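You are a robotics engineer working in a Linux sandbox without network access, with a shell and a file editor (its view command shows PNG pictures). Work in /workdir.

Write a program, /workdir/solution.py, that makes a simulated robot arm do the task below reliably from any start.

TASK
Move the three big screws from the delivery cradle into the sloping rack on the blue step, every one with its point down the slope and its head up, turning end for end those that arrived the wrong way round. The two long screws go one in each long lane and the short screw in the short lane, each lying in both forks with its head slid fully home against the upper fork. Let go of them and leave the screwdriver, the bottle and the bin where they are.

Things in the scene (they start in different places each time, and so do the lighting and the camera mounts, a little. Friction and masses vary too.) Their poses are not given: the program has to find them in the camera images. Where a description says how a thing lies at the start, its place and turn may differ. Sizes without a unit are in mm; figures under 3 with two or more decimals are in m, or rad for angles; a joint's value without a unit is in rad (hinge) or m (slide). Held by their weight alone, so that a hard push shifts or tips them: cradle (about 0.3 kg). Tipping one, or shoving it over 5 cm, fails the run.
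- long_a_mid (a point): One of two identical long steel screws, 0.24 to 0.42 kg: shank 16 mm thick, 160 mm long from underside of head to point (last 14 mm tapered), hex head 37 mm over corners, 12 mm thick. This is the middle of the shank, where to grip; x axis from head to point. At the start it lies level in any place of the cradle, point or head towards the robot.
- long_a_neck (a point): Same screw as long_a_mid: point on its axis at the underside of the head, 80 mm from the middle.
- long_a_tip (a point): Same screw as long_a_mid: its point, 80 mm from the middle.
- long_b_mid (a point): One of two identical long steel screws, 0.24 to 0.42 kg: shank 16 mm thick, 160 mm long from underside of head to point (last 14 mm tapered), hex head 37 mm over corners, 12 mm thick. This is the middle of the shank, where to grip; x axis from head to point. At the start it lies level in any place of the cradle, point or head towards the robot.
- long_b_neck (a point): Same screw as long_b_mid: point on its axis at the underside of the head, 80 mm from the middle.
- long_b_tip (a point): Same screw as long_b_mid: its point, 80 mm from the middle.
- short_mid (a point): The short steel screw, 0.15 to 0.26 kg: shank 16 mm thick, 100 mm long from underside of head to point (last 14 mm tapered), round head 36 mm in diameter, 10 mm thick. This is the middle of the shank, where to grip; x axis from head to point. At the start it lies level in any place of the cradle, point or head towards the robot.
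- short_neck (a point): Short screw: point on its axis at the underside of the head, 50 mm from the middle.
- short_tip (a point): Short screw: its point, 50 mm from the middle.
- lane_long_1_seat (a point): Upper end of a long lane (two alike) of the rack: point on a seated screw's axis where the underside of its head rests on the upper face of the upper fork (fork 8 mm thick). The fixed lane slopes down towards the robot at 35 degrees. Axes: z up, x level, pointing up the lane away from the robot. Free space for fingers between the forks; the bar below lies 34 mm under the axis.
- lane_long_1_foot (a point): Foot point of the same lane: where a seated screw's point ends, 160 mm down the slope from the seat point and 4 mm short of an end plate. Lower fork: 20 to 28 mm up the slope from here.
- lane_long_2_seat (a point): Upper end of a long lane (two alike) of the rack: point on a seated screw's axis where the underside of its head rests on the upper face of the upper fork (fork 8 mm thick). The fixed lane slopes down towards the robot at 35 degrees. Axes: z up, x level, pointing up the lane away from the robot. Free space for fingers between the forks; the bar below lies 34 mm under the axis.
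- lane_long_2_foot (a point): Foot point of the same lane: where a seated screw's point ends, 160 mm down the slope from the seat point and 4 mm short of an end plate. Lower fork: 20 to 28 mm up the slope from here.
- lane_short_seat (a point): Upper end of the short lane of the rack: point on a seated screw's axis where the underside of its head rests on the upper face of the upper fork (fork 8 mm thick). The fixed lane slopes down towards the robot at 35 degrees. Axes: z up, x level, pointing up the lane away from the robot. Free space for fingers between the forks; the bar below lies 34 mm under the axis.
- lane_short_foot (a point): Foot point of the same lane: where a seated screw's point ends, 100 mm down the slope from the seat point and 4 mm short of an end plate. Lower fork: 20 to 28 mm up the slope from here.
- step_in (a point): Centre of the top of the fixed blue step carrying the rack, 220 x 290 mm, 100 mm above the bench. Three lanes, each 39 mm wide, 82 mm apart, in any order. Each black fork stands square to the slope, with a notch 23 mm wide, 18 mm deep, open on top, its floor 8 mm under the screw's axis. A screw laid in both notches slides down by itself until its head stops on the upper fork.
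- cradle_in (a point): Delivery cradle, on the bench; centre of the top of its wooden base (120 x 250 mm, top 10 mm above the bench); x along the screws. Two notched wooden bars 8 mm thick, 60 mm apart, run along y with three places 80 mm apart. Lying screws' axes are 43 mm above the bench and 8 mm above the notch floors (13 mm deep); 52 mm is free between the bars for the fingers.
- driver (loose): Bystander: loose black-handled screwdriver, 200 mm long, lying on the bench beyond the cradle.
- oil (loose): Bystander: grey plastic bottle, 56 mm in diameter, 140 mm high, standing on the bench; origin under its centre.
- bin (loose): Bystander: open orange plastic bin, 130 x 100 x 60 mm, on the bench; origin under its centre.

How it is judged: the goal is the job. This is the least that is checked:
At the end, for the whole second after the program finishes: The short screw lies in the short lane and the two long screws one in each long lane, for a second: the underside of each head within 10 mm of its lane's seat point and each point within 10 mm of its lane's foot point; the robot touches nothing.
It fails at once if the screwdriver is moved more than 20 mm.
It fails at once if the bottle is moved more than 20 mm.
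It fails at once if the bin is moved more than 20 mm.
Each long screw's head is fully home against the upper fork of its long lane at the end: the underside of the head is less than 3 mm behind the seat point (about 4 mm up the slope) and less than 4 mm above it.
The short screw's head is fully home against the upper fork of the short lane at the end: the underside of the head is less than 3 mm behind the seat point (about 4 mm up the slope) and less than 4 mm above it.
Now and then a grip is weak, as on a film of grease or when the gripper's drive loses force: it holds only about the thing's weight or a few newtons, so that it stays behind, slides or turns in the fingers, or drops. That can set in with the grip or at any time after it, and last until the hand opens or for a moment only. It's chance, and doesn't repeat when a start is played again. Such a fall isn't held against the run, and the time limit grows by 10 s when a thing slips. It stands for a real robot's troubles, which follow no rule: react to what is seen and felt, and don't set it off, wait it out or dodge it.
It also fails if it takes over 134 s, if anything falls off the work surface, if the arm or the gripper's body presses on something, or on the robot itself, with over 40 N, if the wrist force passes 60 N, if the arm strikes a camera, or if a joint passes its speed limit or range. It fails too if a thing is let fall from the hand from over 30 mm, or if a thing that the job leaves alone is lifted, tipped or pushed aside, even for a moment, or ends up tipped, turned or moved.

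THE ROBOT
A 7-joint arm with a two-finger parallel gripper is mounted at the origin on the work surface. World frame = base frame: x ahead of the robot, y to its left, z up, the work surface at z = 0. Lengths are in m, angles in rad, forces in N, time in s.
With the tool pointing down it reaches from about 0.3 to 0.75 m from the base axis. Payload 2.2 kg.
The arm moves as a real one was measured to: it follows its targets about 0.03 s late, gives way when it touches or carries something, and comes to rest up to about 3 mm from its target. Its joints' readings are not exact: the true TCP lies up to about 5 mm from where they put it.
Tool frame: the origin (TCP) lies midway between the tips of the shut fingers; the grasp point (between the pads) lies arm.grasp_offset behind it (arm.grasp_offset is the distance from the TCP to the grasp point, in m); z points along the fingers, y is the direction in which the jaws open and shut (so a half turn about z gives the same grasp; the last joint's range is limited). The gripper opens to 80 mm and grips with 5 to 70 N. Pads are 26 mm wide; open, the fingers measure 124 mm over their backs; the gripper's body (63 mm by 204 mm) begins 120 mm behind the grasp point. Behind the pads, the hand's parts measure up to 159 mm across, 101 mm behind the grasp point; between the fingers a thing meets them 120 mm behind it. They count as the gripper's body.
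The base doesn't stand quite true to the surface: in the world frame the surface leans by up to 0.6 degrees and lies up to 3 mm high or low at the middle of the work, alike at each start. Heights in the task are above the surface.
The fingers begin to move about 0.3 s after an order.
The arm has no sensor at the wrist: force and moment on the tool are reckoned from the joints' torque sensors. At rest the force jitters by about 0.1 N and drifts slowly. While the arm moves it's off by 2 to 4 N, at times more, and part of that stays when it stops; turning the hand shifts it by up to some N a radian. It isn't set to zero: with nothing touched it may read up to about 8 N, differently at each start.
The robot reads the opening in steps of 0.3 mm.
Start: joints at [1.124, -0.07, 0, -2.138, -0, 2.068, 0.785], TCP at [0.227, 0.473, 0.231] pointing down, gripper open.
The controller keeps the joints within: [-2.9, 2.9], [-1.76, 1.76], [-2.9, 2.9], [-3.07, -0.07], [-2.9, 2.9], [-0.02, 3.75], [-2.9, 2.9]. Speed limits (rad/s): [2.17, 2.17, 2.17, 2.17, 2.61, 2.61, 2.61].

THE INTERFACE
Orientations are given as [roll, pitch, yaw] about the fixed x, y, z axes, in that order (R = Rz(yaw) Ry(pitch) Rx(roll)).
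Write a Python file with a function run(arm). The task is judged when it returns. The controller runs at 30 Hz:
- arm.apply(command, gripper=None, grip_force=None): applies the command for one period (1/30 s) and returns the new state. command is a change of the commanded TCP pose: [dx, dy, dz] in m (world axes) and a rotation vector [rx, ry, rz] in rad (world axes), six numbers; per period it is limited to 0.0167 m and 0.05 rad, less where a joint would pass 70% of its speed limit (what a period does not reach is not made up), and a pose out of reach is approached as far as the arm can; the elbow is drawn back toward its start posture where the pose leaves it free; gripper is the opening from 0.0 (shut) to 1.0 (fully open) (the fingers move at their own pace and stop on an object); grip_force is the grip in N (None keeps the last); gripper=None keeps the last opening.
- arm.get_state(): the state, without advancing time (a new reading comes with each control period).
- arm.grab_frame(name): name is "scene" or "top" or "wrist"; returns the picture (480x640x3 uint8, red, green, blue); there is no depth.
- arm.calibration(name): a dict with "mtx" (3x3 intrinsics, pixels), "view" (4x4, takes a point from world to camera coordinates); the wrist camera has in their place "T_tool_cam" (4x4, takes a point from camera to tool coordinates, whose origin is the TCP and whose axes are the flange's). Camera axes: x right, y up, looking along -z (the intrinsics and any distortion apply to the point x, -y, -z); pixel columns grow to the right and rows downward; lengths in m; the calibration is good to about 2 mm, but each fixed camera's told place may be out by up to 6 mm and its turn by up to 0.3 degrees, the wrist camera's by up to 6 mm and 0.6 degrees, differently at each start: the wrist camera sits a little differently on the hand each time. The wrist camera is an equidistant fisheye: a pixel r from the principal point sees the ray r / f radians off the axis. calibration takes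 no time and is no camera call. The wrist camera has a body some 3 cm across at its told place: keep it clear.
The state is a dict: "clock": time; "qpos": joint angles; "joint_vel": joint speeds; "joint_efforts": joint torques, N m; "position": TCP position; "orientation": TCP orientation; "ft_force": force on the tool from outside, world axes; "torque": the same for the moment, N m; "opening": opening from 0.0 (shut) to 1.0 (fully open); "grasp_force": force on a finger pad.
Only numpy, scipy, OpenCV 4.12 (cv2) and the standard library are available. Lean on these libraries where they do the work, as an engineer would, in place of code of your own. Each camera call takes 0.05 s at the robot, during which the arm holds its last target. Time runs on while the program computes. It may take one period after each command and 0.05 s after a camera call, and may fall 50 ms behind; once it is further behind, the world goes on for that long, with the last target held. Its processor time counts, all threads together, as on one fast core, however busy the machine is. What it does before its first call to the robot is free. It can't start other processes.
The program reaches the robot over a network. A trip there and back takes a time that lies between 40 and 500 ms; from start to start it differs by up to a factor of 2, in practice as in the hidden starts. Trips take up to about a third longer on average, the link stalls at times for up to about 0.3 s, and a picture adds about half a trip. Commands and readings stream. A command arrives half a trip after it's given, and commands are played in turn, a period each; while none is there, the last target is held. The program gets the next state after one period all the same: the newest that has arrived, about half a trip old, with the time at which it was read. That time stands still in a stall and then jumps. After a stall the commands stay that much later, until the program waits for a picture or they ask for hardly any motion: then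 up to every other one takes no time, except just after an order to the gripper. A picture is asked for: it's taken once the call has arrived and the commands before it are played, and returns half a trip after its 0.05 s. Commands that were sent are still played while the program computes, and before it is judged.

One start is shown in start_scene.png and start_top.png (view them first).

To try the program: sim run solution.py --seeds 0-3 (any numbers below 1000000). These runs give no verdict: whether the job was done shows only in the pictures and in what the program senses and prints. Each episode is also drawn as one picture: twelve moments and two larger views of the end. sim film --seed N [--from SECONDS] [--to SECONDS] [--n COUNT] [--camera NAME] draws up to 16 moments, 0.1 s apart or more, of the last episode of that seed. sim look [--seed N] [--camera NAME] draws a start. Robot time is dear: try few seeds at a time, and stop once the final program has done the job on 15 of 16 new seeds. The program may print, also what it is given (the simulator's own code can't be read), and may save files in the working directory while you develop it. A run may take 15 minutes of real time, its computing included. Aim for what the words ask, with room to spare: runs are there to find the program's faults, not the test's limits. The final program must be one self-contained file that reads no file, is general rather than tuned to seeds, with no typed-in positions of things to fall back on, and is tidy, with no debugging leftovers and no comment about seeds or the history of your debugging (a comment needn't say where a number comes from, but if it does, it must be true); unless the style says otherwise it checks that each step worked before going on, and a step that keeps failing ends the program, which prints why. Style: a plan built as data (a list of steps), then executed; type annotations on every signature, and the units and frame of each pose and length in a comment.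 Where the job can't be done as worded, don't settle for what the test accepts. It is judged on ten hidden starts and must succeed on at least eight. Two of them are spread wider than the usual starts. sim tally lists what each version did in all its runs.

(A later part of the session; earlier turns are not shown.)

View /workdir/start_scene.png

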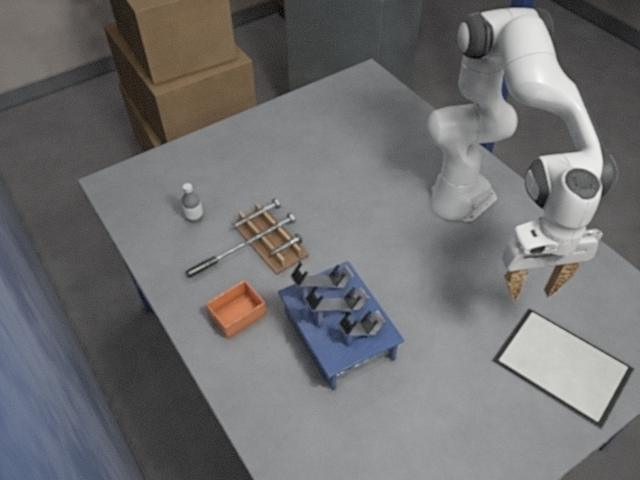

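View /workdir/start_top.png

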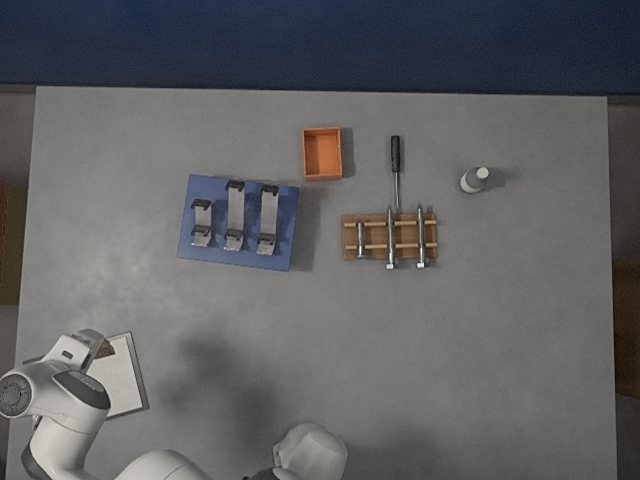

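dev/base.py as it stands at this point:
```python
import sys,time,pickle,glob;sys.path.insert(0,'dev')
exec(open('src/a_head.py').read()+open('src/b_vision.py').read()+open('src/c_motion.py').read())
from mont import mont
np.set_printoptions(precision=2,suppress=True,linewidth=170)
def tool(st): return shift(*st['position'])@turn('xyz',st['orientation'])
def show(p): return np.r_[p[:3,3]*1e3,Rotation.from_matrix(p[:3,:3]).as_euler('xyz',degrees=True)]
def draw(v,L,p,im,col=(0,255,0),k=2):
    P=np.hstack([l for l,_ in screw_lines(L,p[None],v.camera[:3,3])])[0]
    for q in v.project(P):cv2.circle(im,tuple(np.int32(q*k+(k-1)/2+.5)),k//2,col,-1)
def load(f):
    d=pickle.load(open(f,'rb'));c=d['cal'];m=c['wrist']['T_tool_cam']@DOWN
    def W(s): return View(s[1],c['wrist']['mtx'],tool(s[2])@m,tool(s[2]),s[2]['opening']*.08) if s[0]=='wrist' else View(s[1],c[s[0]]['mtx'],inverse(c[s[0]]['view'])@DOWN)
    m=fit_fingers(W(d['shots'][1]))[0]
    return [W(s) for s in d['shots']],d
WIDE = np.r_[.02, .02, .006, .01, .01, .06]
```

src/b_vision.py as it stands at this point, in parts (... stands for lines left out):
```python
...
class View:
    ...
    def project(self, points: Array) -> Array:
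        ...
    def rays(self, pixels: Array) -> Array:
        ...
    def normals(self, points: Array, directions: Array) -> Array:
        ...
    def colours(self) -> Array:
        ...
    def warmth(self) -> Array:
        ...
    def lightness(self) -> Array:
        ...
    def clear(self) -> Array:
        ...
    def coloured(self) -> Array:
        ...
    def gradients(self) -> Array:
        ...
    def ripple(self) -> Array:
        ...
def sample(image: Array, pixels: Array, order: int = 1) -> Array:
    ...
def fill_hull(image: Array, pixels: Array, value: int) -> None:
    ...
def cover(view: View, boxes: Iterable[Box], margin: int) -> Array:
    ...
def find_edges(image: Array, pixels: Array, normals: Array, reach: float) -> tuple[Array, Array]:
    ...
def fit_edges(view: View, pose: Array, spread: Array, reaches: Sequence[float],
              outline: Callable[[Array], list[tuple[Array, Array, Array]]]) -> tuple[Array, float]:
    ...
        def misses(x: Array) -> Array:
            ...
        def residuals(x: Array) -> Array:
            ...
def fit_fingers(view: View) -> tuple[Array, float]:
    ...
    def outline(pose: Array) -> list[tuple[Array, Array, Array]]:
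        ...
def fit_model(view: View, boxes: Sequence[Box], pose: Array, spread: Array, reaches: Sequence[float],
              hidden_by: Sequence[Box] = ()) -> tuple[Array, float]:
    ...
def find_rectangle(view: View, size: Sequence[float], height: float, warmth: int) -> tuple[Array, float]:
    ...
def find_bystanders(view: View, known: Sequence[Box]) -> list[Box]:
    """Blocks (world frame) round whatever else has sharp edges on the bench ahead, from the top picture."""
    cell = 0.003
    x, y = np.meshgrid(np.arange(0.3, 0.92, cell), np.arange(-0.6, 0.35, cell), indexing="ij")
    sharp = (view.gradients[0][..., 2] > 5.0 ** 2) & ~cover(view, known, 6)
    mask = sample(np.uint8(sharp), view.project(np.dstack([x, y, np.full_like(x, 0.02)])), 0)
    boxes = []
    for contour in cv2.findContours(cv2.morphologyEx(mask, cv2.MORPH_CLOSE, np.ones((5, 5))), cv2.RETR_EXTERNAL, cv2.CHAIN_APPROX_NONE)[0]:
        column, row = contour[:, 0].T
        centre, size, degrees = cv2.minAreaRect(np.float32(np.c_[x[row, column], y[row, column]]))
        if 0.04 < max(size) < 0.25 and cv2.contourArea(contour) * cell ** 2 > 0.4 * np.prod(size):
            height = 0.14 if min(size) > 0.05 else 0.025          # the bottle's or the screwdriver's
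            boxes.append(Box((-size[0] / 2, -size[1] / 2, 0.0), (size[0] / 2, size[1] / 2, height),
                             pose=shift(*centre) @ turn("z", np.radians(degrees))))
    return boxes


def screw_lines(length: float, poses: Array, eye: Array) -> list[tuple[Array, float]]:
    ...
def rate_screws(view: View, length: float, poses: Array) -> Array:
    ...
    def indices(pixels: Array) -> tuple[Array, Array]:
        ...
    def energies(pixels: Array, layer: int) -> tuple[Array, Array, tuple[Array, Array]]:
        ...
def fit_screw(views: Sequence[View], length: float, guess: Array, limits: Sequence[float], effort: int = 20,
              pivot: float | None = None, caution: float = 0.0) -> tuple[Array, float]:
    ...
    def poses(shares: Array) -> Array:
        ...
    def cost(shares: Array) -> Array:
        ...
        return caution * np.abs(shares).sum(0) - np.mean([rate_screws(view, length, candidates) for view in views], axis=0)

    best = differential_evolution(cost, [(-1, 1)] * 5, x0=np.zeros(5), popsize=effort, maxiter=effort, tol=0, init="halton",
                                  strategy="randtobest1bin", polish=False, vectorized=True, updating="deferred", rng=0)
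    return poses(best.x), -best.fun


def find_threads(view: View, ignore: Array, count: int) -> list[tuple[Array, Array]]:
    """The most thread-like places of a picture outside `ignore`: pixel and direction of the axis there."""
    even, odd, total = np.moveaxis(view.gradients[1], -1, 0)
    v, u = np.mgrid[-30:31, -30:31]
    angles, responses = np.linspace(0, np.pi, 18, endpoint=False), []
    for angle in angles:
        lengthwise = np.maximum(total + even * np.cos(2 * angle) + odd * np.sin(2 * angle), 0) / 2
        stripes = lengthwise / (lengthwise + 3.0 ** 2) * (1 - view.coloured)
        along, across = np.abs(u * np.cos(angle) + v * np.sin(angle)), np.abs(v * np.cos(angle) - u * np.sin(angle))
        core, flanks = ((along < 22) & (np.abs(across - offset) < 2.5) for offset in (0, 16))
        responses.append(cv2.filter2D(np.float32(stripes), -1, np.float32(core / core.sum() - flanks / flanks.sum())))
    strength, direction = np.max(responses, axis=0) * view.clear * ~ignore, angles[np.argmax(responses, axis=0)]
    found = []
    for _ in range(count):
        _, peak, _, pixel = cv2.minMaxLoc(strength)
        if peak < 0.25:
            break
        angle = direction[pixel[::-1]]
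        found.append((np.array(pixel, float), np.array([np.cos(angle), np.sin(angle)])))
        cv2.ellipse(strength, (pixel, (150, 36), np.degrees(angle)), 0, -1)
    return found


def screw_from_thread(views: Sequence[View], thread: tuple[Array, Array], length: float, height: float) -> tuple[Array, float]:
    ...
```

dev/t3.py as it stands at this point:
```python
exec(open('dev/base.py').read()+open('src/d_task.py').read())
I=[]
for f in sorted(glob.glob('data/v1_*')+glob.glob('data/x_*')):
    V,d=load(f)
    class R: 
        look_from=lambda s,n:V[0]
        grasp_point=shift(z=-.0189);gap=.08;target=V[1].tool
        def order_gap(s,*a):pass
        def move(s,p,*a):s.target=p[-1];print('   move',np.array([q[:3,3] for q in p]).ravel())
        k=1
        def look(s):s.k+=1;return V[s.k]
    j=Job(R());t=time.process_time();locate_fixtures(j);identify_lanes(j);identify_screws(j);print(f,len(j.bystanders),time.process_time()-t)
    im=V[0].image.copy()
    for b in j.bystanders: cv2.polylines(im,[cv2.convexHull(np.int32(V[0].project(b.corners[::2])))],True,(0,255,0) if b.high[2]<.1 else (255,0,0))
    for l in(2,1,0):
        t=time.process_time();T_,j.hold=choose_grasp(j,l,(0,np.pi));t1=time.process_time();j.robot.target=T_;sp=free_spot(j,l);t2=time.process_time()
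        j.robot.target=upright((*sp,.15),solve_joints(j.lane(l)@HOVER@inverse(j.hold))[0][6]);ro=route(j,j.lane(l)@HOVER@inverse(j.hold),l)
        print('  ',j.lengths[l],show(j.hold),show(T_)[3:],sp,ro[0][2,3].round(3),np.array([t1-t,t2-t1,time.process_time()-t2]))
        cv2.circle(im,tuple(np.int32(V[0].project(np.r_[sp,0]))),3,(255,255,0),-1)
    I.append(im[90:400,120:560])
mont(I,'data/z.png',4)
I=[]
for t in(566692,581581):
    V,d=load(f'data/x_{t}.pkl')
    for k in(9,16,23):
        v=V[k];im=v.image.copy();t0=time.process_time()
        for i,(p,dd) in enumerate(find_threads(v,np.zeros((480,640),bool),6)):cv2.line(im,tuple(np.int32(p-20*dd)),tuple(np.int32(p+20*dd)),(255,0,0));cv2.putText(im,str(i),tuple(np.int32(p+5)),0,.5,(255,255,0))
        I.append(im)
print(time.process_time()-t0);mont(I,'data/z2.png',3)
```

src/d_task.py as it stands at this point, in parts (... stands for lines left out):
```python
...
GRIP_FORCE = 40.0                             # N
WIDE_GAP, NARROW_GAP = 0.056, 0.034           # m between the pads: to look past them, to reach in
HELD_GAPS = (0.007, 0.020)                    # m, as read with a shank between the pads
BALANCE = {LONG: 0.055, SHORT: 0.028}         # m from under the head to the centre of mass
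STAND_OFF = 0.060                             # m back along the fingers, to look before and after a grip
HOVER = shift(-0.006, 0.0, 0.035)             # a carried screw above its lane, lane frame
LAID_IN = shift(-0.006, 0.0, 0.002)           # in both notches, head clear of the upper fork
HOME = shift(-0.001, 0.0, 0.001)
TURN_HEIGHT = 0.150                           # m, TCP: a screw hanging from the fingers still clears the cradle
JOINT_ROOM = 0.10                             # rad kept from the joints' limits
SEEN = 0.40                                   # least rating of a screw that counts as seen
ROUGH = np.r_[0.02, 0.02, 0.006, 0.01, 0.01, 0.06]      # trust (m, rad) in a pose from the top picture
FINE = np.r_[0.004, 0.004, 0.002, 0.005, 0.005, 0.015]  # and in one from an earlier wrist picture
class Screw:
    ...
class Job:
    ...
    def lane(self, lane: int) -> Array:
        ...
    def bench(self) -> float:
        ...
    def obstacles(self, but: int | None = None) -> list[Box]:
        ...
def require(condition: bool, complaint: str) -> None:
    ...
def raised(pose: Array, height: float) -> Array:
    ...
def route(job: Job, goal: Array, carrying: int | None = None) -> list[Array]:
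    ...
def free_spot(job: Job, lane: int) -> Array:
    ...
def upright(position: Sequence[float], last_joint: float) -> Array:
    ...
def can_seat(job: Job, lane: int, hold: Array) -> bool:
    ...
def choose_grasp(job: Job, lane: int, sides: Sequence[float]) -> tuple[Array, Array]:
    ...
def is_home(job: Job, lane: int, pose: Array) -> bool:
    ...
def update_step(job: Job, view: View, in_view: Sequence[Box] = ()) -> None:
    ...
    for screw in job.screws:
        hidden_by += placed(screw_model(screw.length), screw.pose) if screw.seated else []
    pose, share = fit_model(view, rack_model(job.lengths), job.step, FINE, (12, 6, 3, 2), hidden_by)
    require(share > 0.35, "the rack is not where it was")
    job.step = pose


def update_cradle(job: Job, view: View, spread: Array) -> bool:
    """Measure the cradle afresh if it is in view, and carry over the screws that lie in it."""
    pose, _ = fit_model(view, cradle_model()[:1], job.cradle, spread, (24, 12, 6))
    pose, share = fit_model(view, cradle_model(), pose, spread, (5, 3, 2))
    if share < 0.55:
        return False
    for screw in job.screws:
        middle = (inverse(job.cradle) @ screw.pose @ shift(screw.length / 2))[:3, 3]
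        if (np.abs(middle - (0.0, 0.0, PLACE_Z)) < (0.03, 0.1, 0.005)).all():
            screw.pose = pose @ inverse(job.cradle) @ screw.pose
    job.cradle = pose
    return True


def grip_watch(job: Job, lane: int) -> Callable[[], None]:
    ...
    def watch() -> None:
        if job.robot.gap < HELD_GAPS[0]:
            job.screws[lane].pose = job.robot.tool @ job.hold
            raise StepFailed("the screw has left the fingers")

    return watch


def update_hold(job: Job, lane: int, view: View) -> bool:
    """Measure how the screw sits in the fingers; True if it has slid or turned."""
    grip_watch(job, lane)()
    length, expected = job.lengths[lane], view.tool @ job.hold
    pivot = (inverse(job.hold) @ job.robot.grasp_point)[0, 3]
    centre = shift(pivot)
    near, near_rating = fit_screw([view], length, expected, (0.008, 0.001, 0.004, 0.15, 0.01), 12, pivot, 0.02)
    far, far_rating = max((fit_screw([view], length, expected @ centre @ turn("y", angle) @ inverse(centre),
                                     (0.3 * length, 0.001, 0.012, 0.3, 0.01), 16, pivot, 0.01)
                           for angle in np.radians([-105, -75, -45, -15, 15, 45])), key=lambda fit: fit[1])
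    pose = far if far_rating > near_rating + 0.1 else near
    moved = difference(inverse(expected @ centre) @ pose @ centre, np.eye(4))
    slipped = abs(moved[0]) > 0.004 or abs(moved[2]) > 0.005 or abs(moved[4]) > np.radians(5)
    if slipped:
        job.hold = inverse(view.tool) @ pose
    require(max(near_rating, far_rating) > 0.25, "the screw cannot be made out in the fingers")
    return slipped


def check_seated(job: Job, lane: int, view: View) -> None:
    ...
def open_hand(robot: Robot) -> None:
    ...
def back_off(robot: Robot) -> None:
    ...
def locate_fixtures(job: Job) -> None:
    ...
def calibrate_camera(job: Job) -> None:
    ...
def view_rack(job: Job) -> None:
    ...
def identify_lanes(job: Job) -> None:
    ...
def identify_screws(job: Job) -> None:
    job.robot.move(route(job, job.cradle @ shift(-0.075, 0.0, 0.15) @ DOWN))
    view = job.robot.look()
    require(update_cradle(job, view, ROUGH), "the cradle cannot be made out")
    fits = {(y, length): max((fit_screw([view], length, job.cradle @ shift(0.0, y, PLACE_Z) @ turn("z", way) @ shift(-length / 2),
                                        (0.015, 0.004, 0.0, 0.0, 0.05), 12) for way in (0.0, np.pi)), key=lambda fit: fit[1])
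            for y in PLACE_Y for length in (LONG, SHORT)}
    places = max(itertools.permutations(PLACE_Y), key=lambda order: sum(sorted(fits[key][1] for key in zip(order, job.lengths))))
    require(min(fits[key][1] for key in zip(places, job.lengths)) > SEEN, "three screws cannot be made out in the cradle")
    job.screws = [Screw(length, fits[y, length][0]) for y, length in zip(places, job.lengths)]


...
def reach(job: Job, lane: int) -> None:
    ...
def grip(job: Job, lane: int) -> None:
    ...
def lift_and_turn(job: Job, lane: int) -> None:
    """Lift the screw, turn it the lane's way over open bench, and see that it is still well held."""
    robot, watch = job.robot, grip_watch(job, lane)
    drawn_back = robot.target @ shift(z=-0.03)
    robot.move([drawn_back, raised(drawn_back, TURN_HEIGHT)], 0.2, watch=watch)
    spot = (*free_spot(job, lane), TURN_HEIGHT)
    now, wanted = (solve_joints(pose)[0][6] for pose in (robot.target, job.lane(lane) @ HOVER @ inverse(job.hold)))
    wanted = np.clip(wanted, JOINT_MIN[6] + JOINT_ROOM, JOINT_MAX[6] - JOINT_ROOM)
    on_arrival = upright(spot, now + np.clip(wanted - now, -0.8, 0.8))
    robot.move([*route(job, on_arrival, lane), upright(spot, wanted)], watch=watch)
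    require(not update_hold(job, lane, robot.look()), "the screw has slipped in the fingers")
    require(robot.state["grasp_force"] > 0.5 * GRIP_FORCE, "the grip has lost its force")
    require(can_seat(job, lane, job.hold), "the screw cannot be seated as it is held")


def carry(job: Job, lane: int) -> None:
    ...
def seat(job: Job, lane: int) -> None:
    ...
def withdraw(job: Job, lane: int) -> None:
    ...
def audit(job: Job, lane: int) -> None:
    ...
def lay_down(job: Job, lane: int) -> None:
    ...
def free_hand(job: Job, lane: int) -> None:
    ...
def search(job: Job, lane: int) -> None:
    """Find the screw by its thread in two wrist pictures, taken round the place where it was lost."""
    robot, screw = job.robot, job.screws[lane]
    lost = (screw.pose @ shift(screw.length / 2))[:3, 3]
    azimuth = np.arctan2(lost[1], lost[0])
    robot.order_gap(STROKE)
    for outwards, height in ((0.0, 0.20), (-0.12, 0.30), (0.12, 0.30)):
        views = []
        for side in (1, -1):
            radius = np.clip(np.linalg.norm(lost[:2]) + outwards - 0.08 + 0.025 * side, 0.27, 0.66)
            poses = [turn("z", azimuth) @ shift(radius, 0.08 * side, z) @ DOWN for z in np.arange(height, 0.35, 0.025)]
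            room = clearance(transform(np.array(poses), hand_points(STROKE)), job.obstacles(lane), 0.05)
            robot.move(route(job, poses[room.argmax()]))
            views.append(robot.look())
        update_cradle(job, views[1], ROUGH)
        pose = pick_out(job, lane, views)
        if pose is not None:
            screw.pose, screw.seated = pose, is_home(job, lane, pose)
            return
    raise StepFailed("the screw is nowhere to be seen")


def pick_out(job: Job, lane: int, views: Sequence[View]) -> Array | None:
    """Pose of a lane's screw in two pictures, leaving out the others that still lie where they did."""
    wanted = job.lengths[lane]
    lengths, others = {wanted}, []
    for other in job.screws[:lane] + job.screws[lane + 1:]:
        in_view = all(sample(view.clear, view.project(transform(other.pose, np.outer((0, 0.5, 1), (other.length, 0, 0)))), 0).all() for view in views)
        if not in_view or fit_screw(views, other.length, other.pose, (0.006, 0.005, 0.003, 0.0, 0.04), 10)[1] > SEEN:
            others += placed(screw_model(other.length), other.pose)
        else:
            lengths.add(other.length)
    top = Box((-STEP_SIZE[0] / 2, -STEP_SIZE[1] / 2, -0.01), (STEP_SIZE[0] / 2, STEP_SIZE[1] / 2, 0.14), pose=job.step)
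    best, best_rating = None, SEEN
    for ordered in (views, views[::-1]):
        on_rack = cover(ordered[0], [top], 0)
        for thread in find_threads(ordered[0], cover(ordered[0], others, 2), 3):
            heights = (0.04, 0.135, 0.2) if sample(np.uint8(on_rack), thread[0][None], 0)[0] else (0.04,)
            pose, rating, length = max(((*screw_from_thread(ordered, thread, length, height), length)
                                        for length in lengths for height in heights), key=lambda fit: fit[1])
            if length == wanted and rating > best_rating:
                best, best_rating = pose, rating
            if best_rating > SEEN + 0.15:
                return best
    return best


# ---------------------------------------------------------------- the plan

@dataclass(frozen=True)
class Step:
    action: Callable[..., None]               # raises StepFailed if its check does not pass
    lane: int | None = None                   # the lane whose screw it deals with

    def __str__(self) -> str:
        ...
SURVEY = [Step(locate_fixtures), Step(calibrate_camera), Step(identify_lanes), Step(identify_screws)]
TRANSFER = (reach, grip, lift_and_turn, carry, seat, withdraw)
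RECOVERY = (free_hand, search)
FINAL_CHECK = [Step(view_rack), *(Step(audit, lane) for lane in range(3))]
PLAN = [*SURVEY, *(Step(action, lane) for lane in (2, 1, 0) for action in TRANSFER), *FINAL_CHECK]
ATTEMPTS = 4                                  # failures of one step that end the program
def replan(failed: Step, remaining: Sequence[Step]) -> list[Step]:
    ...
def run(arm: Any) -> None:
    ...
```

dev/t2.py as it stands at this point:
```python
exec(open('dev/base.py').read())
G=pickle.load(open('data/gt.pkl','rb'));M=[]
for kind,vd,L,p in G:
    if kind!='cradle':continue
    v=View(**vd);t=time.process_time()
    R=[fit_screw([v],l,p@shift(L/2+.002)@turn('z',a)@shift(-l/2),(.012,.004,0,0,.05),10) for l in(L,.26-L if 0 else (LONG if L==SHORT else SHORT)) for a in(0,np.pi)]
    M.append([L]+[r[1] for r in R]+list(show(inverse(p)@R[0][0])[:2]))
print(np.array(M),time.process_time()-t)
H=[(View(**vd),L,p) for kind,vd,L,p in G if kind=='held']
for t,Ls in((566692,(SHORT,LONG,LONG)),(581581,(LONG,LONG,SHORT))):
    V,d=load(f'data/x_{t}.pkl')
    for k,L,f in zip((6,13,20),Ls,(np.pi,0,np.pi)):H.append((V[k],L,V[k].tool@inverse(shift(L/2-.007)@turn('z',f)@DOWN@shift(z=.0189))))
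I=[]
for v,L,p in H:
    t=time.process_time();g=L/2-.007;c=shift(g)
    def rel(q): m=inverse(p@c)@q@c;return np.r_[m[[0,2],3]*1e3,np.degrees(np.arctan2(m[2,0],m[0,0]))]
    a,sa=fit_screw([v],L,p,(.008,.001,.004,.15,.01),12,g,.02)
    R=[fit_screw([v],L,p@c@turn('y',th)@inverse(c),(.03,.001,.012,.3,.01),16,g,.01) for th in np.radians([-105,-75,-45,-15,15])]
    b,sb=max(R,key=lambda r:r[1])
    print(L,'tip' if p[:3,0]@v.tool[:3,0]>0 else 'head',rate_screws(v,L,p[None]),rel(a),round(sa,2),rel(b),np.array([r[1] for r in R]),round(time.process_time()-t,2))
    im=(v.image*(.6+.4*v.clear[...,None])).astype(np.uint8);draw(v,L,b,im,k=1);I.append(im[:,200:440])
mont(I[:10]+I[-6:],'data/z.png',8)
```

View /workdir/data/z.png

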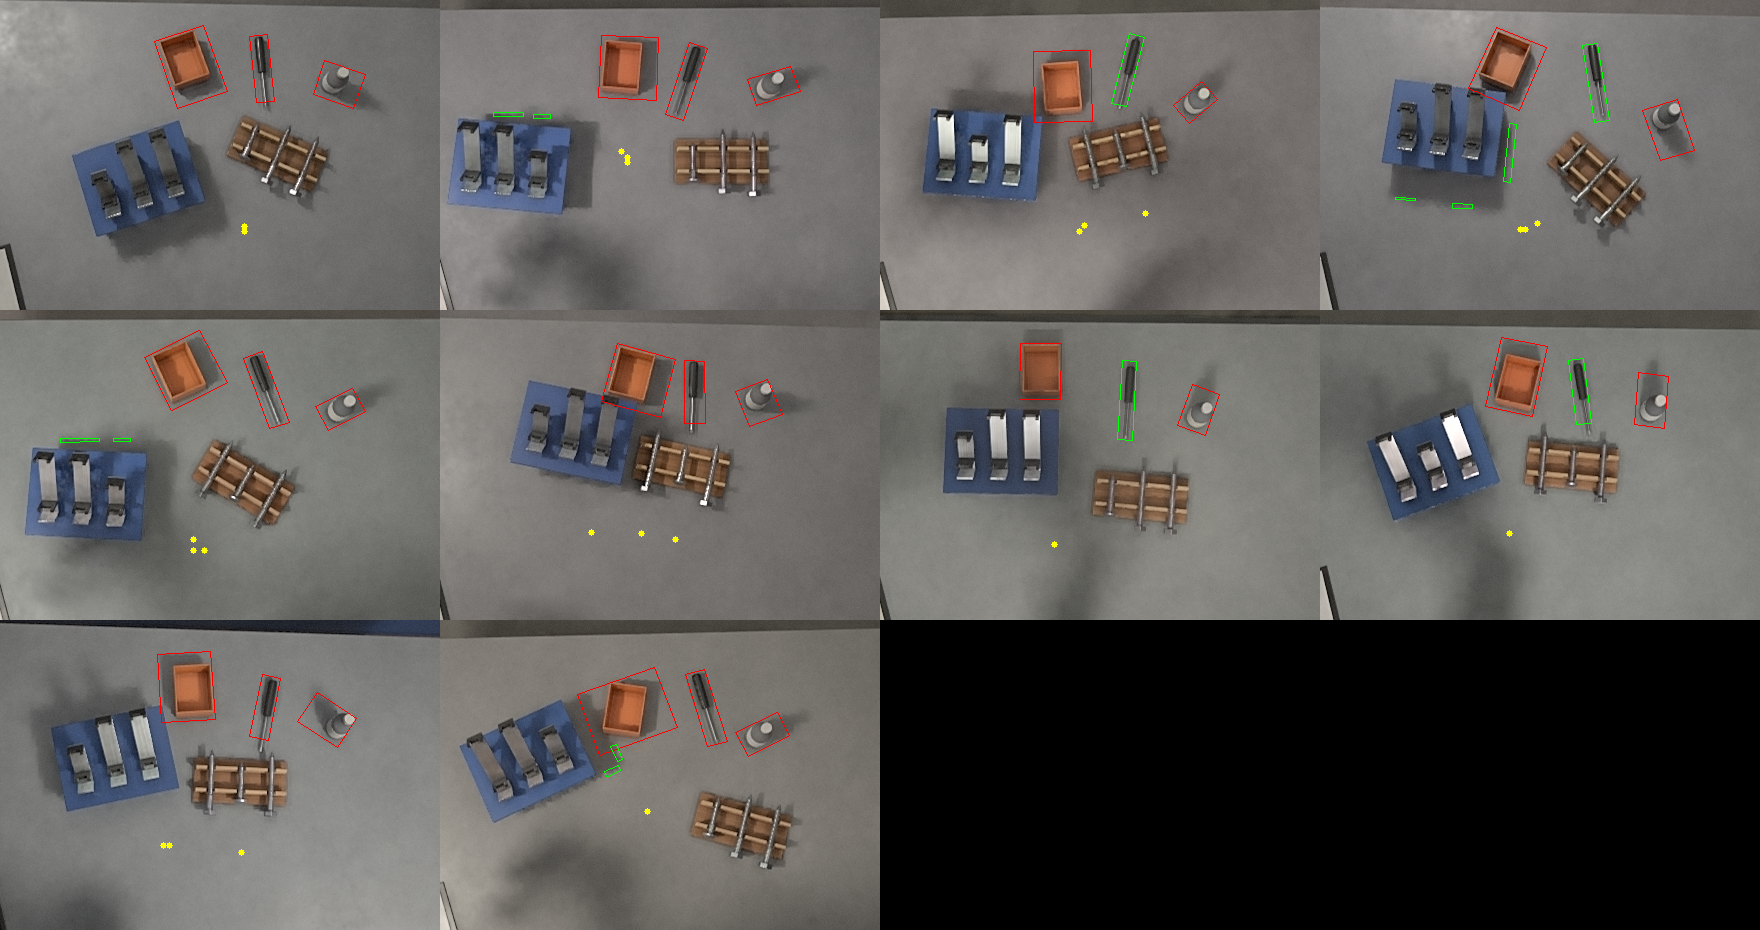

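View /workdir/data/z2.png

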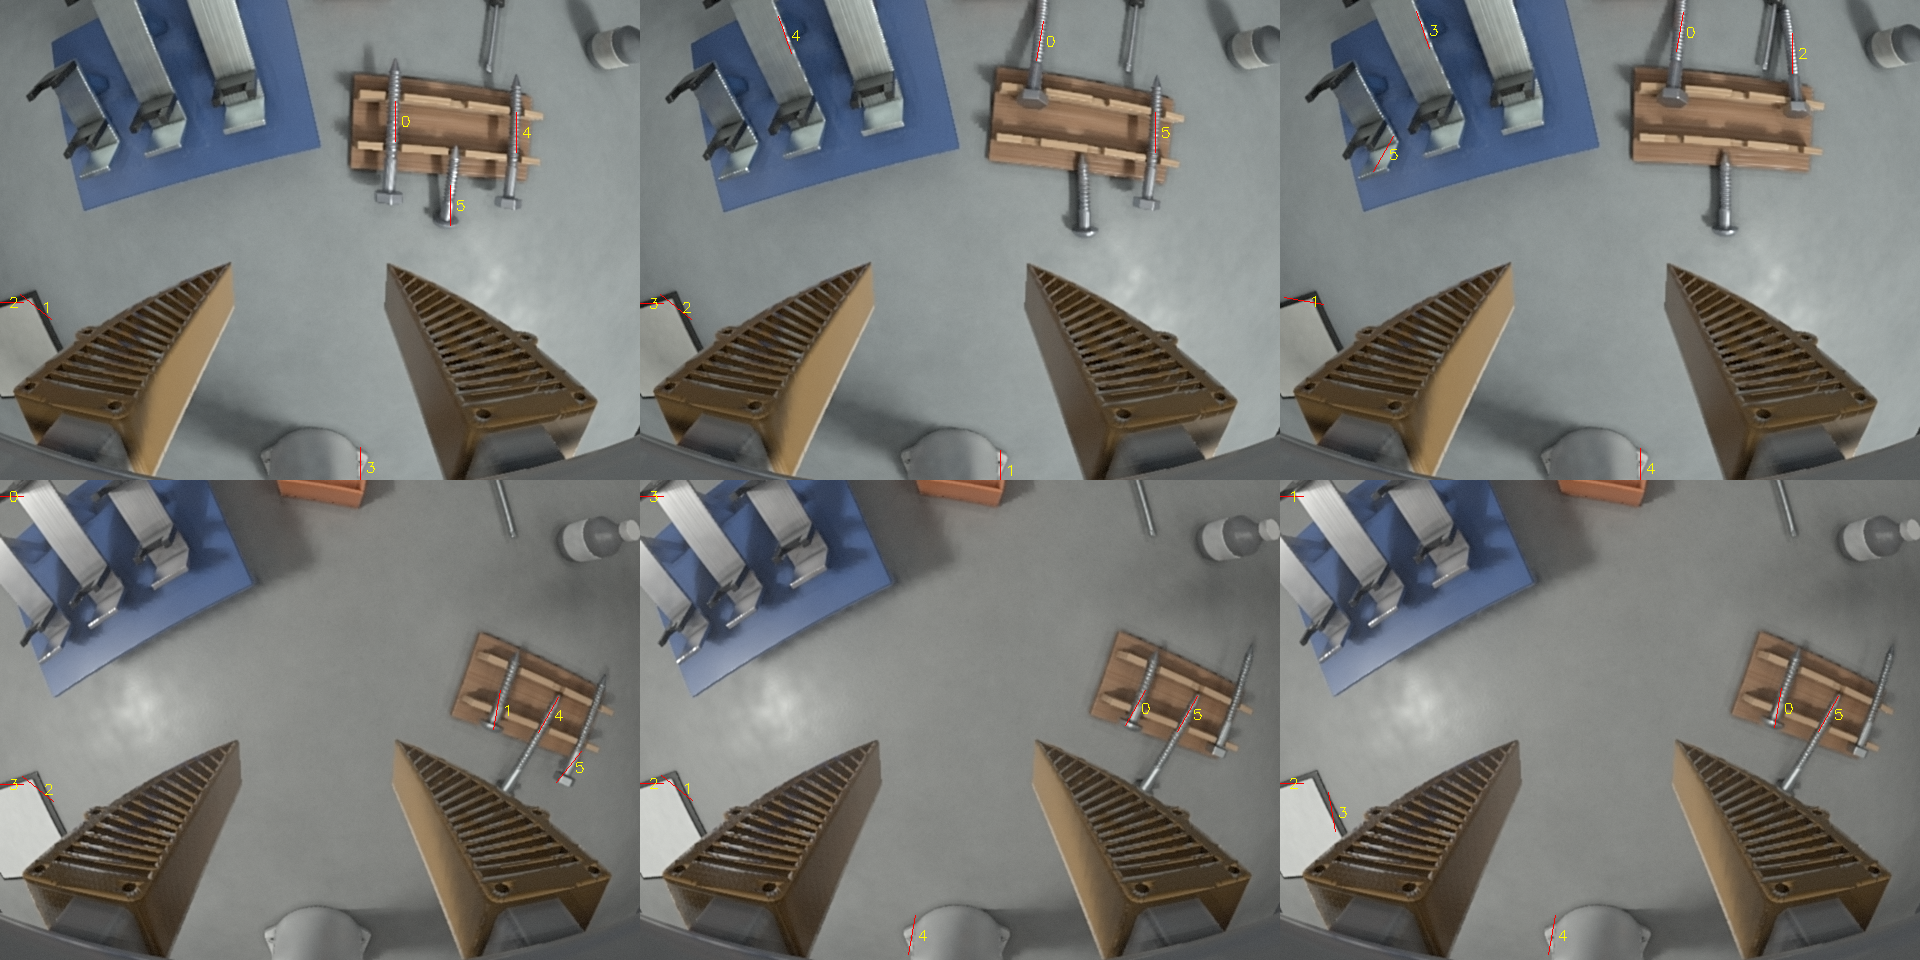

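```bash
cd /workdir; python3 - <<'E'
s=open('src/b_vision.py').read()
s=s.replace("> 5.0 ** 2) & ~cover","> 8.0 ** 2) & ~cover").replace("if 0.04 < max(size) < 0.25 and","if 0.015 < min(size) and 0.04 < max(size) < 0.25 and").replace("height = 0.14 if min(size) > 0.05 else 0.025 ","height = 0.14 if min(size) > 0.4 * max(size) else 0.025 ")
a=s.index("def find_threads")
s=s[:a]+'''def find_shanks(view: View, centre: Array, ignore: Array, count: int) -> list[Array]:
    """The likeliest shanks within 0.22 m of a world point and at about its height, outside the pixels `ignore`.

    Each is a pose on the shank with x along it, one way or the other, and z towards the camera.
    """
    cell, eye = 0.001, view.camera[:3, 3]
    points = centre + np.dstack([*np.mgrid[-220:220, -220:220][::-1] * cell, np.zeros((440, 440))])
    pixels = np.float32(view.project(points))
    plan = View(cv2.remap(view.image, pixels, None, cv2.INTER_CUBIC), view.matrix, view.camera)
    usable = cv2.erode(cv2.remap(view.clear * ~ignore, pixels, None, cv2.INTER_NEAREST), np.ones((5, 5)))
    even, odd, total = np.moveaxis(plan.gradients * usable[..., None], -1, 0)
    v, u = np.mgrid[-30:31, -30:31] * cell
    angles, responses = np.linspace(0, np.pi, 24, endpoint=False), []
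    for angle in angles:
        lengthwise = np.maximum(total + even * np.cos(2 * angle) + odd * np.sin(2 * angle), 0) / 2
        edges = (total[0] - 1.5 * lengthwise[0]) / (total[0] + 3.0 ** 2)
        stripes = lengthwise[1] / (lengthwise[1] + 2.0 ** 2)
        along, across = u * np.cos(angle) + v * np.sin(angle), v * np.cos(angle) - u * np.sin(angle)
        core, left, right, far_left, far_right = (
            np.float32((np.abs(along) < 0.026) & (np.abs(across - offset) < 0.0015)) / 156 for offset in (0, -0.007, 0.007, -0.017, 0.017))
        responses.append(np.minimum(*(cv2.filter2D(np.float32(edges), -1, side) for side in (left, right)))
                         + cv2.filter2D(np.float32(stripes), -1, core - (far_left + far_right) / 2)
                         - cv2.filter2D(np.float32(plan.coloured), -1, core))
    strength, direction = np.max(responses, axis=0) * usable, angles[np.argmax(responses, axis=0)]
    found = []
    for _ in range(count):
        _, peak, _, (column, row) = cv2.minMaxLoc(strength)
        if peak < 0.3:
            break
        angle, sight = direction[row, column], unit(eye - points[row, column])
        found.append(frame_along(points[row, column], np.array([np.cos(angle), np.sin(angle), 0.0]), sight))
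        cv2.ellipse(strength, ((column, row), (140, 30), np.degrees(angle)), 0, -1)
    return found


def screw_from_shank(views: Sequence[View], shank: Array, length: float) -> tuple[Array, float]:
    """Pose and rating of the screw that a shank found in the first picture belongs to."""
    middle = 0.55 * length
    fits = [fit_screw(views, length, shank @ turn("z", way) @ shift(-middle), (0.35 * length, 0.004, 0.05, 0.8, 0.12), 26, middle)
            for way in (0.0, np.pi)]
    return fit_screw(views, length, max(fits, key=lambda fit: fit[1])[0], (0.012, 0.002, 0.008, 0.15, 0.04), 16)


'''
open('src/b_vision.py','w').write(s)
s=open('src/d_task.py').read()
a=s.index("    top = Box((-STEP");b=s.index("# ---------------------------------------------------------------- the plan")
s=s[:a]+'''    rack = [Box((-STEP_SIZE[0] / 2, -STEP_SIZE[1] / 2, 0.0), (STEP_SIZE[0] / 2, STEP_SIZE[1] / 2, 0.14), pose=job.step)]
    best, best_rating = None, SEEN
    for ordered in (views, views[::-1]):
        known, on_rack = cover(ordered[0], others, 2), cover(ordered[0], rack, 0)
        shanks = find_shanks(ordered[0], np.r_[centre, 0.035], known, 4)
        if np.linalg.norm(centre - job.step[:2, 3]) < 0.25:
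            shanks += find_shanks(ordered[0], np.r_[centre, 0.16], known | ~on_rack, 4)
        for shank in sorted(shanks, key=lambda shank: -glance(ordered[0], shank, wanted))[:3]:
            pose, rating, length = max(((*screw_from_shank(ordered, shank, length), length) for length in lengths), key=lambda fit: fit[1])
            if length == wanted and rating > best_rating:
                best, best_rating = pose, rating
            if best_rating > SEEN + 0.15:
                return best
    return best


'''+s[b:]
s=s.replace("views: Sequence[View]) -> Array | None:","views: Sequence[View], centre: Array) -> Array | None:").replace("two pictures, leaving out the others that still lie where they did.","two pictures, round `centre` (m, world x, y); others that have not moved are left out.")
s=s.replace("pick_out(job, lane, views)","pick_out(job, lane, views, lost[:2] + outwards * unit(lost[:2]))")
open('src/d_task.py','w').write(s)
s=open('src/b_vision.py').read()
s=s.replace("def screw_from_shank",'''def glance(view: View, shank: Array, length: float) -> float:
    """A quick rating of the best screw along a shank."""
    return max(rate_screws(view, length, np.array([shank @ turn("z", way) @ shift(-x) for x in np.arange(0.2, 0.9, 0.02) * length])).max()
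               for way in (0.0, np.pi))


def screw_from_shank''')
open('src/b_vision.py','w').write(s)
s=open('dev/t3.py').read()
a=s.index("I=[]\nfor t in")
s="exec(open('dev/base.py').read())\n"+s[a:]
s=s.replace("for i,(p,dd) in enumerate(find_threads(v,np.zeros((480,640),bool),6)):cv2.line(im,tuple(np.int32(p-20*dd)),tuple(np.int32(p+20*dd)),(255,0,0));cv2.putText(im,str(i),tuple(np.int32(p+5)),0,.5,(255,255,0))",
"for i,s in enumerate(find_shanks(v,np.array([.55,-.1,.035] if t==566692 else [.45,-.2,.035]),np.zeros((480,640),bool),6)):\n            p,q=np.int32(v.project(transform(s,np.array([[-.025,0,0],[.025,0,0]]))));cv2.line(im,p,q,(255,0,0));cv2.putText(im,'%d %.2f %.2f'%(i,glance(v,s,LONG),glance(v,s,SHORT)),p+5,0,.4,(255,255,0))")
open('dev/t4.py','w').write(s)
E
export OMP_NUM_THREADS=1; python3 dev/t4.py
cat > dev/build.sh <<'E'
cd /workdir; cat src/a_head.py src/b_vision.py src/c_motion.py src/d_task.py > solution.py
(cat solution.py dev/trace.py dev/rec.py; echo "_TAG='$1'"; echo "_FAULTS=${2:-{\}}") > dev/run.py
E
cat > dev/trace.py <<'E'

import time as _t
def _show(p): return np.r_[p[:3,3]*1e3,Rotation.from_matrix(p[:3,:3]).as_euler('xyz',degrees=True)].round(1)
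_J=[None];_N=Counter();_ARM=[None]
def _log(*a): print('   %.1f'%_J[0].robot.state['clock'],*a)
def _wrap(name,after):
    f=globals()[name]
    def g(*a,**k):
        if a and isinstance(a[0],Job):_J[0]=a[0]
        r=f(*a,**k);after(r,*a);return r
    globals()[name]=g
_last=[0]
_fs=fit_screw
def fit_screw(*a,**k):
    r=_fs(*a,**k);_last.append(round(r[1],2));return r
_fm=fit_model;_sh=[0]
def fit_model(*a,**k):
    r=_fm(*a,**k);_sh[0]=round(r[1],2);return r
_wrap('choose_grasp',lambda r,j,l,s:len(s)==1 and _log('grasp',l,j.lengths[l],'hold',_show(r[1])[[0,2,4,5]],'tool',_show(r[0]),'rating',_last[-1]))
_wrap('update_hold',lambda r,j,l,v:_log('hold',r,_last[-7:],_show(j.hold)[[0,2,4]] if r else ''))
_wrap('is_home',lambda r,j,l,p:_log('home',l,r,_show(inverse(j.lane(l))@p)[[0,1,2,5]],_last[-1],'rack',_sh[0]))
_wrap('screw_from_shank',lambda r,*a:_log('shank',a[2],_show(r[0]),round(r[1],2)))
_wrap('pick_out',lambda r,*a:_log('picked',None if r is None else _show(r)))
_wrap('lay_down',lambda r,*a:_log('laid'))
_wrap('update_cradle',lambda r,*a:None)
# staged faults: {tag or 0: {nth grip: (delay s, kind, duration s)}}
_apply=Robot.wait
class _Faulty:
    def __init__(s,a,F): s.a=a;s.F=F;s.grasp_offset=a.grasp_offset;s.n=0;s.t0=None;s.ph=0;s.get_state=a.get_state;s.calibration=a.calibration;s.grab_frame=a.grab_frame
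    def apply(s,c,**k):
        t=s.a.get_state()['clock']
        if k.get('gripper') is not None:
            s.t0=None
            if k['gripper']==0: s.n+=1;s.t0=t;s.ph=0
        elif s.t0 is not None and s.n in s.F:
            d,kind,dur=s.F[s.n]
            if s.ph==0 and t>s.t0+d: s.ph=1;s.t1=t;k=dict(gripper=0.,grip_force=5.) if kind=='weak' else dict(gripper=.23);print('   FAULT',kind,round(t,1),s.a.get_state()['position'])
            elif s.ph==1 and t>s.t1+dur: s.ph=2;k=dict(gripper=0.,grip_force=40.)
        return s.a.apply(c,**k)
_run0=run
def run(arm):
    tag=int(abs(arm.calibration('top')['view'][1,3])*1e6)
    _run0(_Faulty(arm,_FAULTS.get(tag,_FAULTS.get(0,{}))))
E
bash dev/build.sh v2; sim run dev/run.py --seeds 2-3
```

View /workdir/data/z2.png

```text
0.8693887550000001
seed 2: ran (76.74 s, 4.82 s of it while the program computed)
  peaks (forces smoothed over 0.04 s; joint_speed as a share of its limit): {'wrist_N': 6.51, 'joint_speed': 0.68}
  printed:
    tag 575227
       11.2 grasp 2 0.1 hold [ 42.  -18.9   0.  180. ] tool [ 556.9 -166.2   23.1  180.     0.3  168.2] rating 0.65
       19.8 hold False [0.77, 0.11, 0.31, 0.5, 0.8, 0.78, 0.38] 
       22.6 hold False [0.29, 0.1, 0.11, 0.2, 0.31, 0.29, 0.16] 
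       28.7 home 2 True [-0.6 -0.5 -0.  -0.8] 0.69 rack 0.77
       33.8 grasp 1 0.16 hold [ 74.  -18.9   0.  180. ] tool [570.9 -86.1  23.3 180.    0.3 169.2] rating 0.8
       41.8 hold False [0.96, 0.2, 0.4, 0.46, 0.98, 0.98, 0.36] 
       45.1 hold False [0.55, 0.31, 0.32, 0.31, 0.6, 0.56, 0.27] 
       51.2 home 1 True [-1.2  0.6  0.  -1.2] 0.9 rack 0.87
       56.1 grasp 0 0.16 hold [ 78.  -18.9   0.  180. ] tool [ 539.  -244.8   23.2  180.     0.5  167.9] rating 0.85
       64.2 hold False [0.87, 0.16, 0.35, 0.4, 0.88, 0.89, 0.24] 
       67.1 hold False [0.53, 0.17, 0.26, 0.31, 0.53, 0.54, 0.3] 
       73.1 home 0 True [-0.4  1.2 -0.  -0.8] 0.91 rack 0.88
       75.0 home 0 True [ 1.6  0.3 -0.   0.6] 0.89 rack 0.91
       75.0 home 1 True [ 1.  -0.5  0.  -0.3] 0.83 rack 0.91
       75.0 home 2 True [ 0. -0.  0. -0.] 0.59 rack 0.91
    75.0 s: all three screws were seen home in their lanes.
seed 3: ran (75.89 s, 5.17 s of it while the program computed)
  peaks (forces smoothed over 0.04 s; joint_speed as a share of its limit): {'wrist_N': 7.07, 'joint_speed': 0.68}
  printed:
    tag 551986
       12.2 grasp 2 0.1 hold [ 40.6 -29.8 -15.  180. ] tool [ 581.7 -156.6   23.6 -180.    15.7  157.6] rating 0.56
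       19.9 hold False [0.57, 0.16, 0.15, 0.23, 0.59, 0.58, 0.16] 
       23.1 hold False [0.27, 0.14, 0.04, 0.07, 0.28, 0.27, 0.16] 
       29.6 home 2 True [ 0.   0.4  0.  -0. ] 0.78 rack 0.65
       33.9 grasp 1 0.16 hold [ 74.  -18.9   0.  180. ] tool [ 545.9 -229.2   23.3  180.     0.7  157.4] rating 0.81
       41.5 hold False [0.76, 0.17, 0.36, 0.4, 0.79, 0.75, 0.32] 
       44.8 hold False [0.6, 0.21, 0.32, 0.31, 0.6, 0.62, 0.25] 
       51.1 home 1 True [ 0.2 -0.1 -0.   0.1] 1.0 rack 0.86
       55.1 grasp 0 0.16 hold [ 74.  -18.9   0.  180. ] tool [ 515.7 -302.4   22.8  180.     0.6  157.1] rating 0.8
       62.2 hold False [1.04, 0.22, 0.45, 0.47, 1.02, 1.0, 0.28] 
       65.3 hold False [0.67, 0.19, 0.33, 0.34, 0.69, 0.69, 0.27] 
       72.0 home 0 True [-0.5 -1.  -0.   0.4] 0.93 rack 0.8
       74.1 home 0 True [ 0.8 -0.1 -0.   0.3] 1.01 rack 0.85
       74.1 home 1 True [ 0.4 -0.7  0.  -0.1] 0.82 rack 0.85
       74.1 home 2 True [ 0.2 -0.2  0.   0.7] 0.63 rack 0.85
    74.1 s: all three screws were seen home in their lanes.
seed 2 drawn, picture: /workdir/pics/film_25_2.png
seed 3 drawn, picture: /workdir/pics/film_25_3.png
2 run
```

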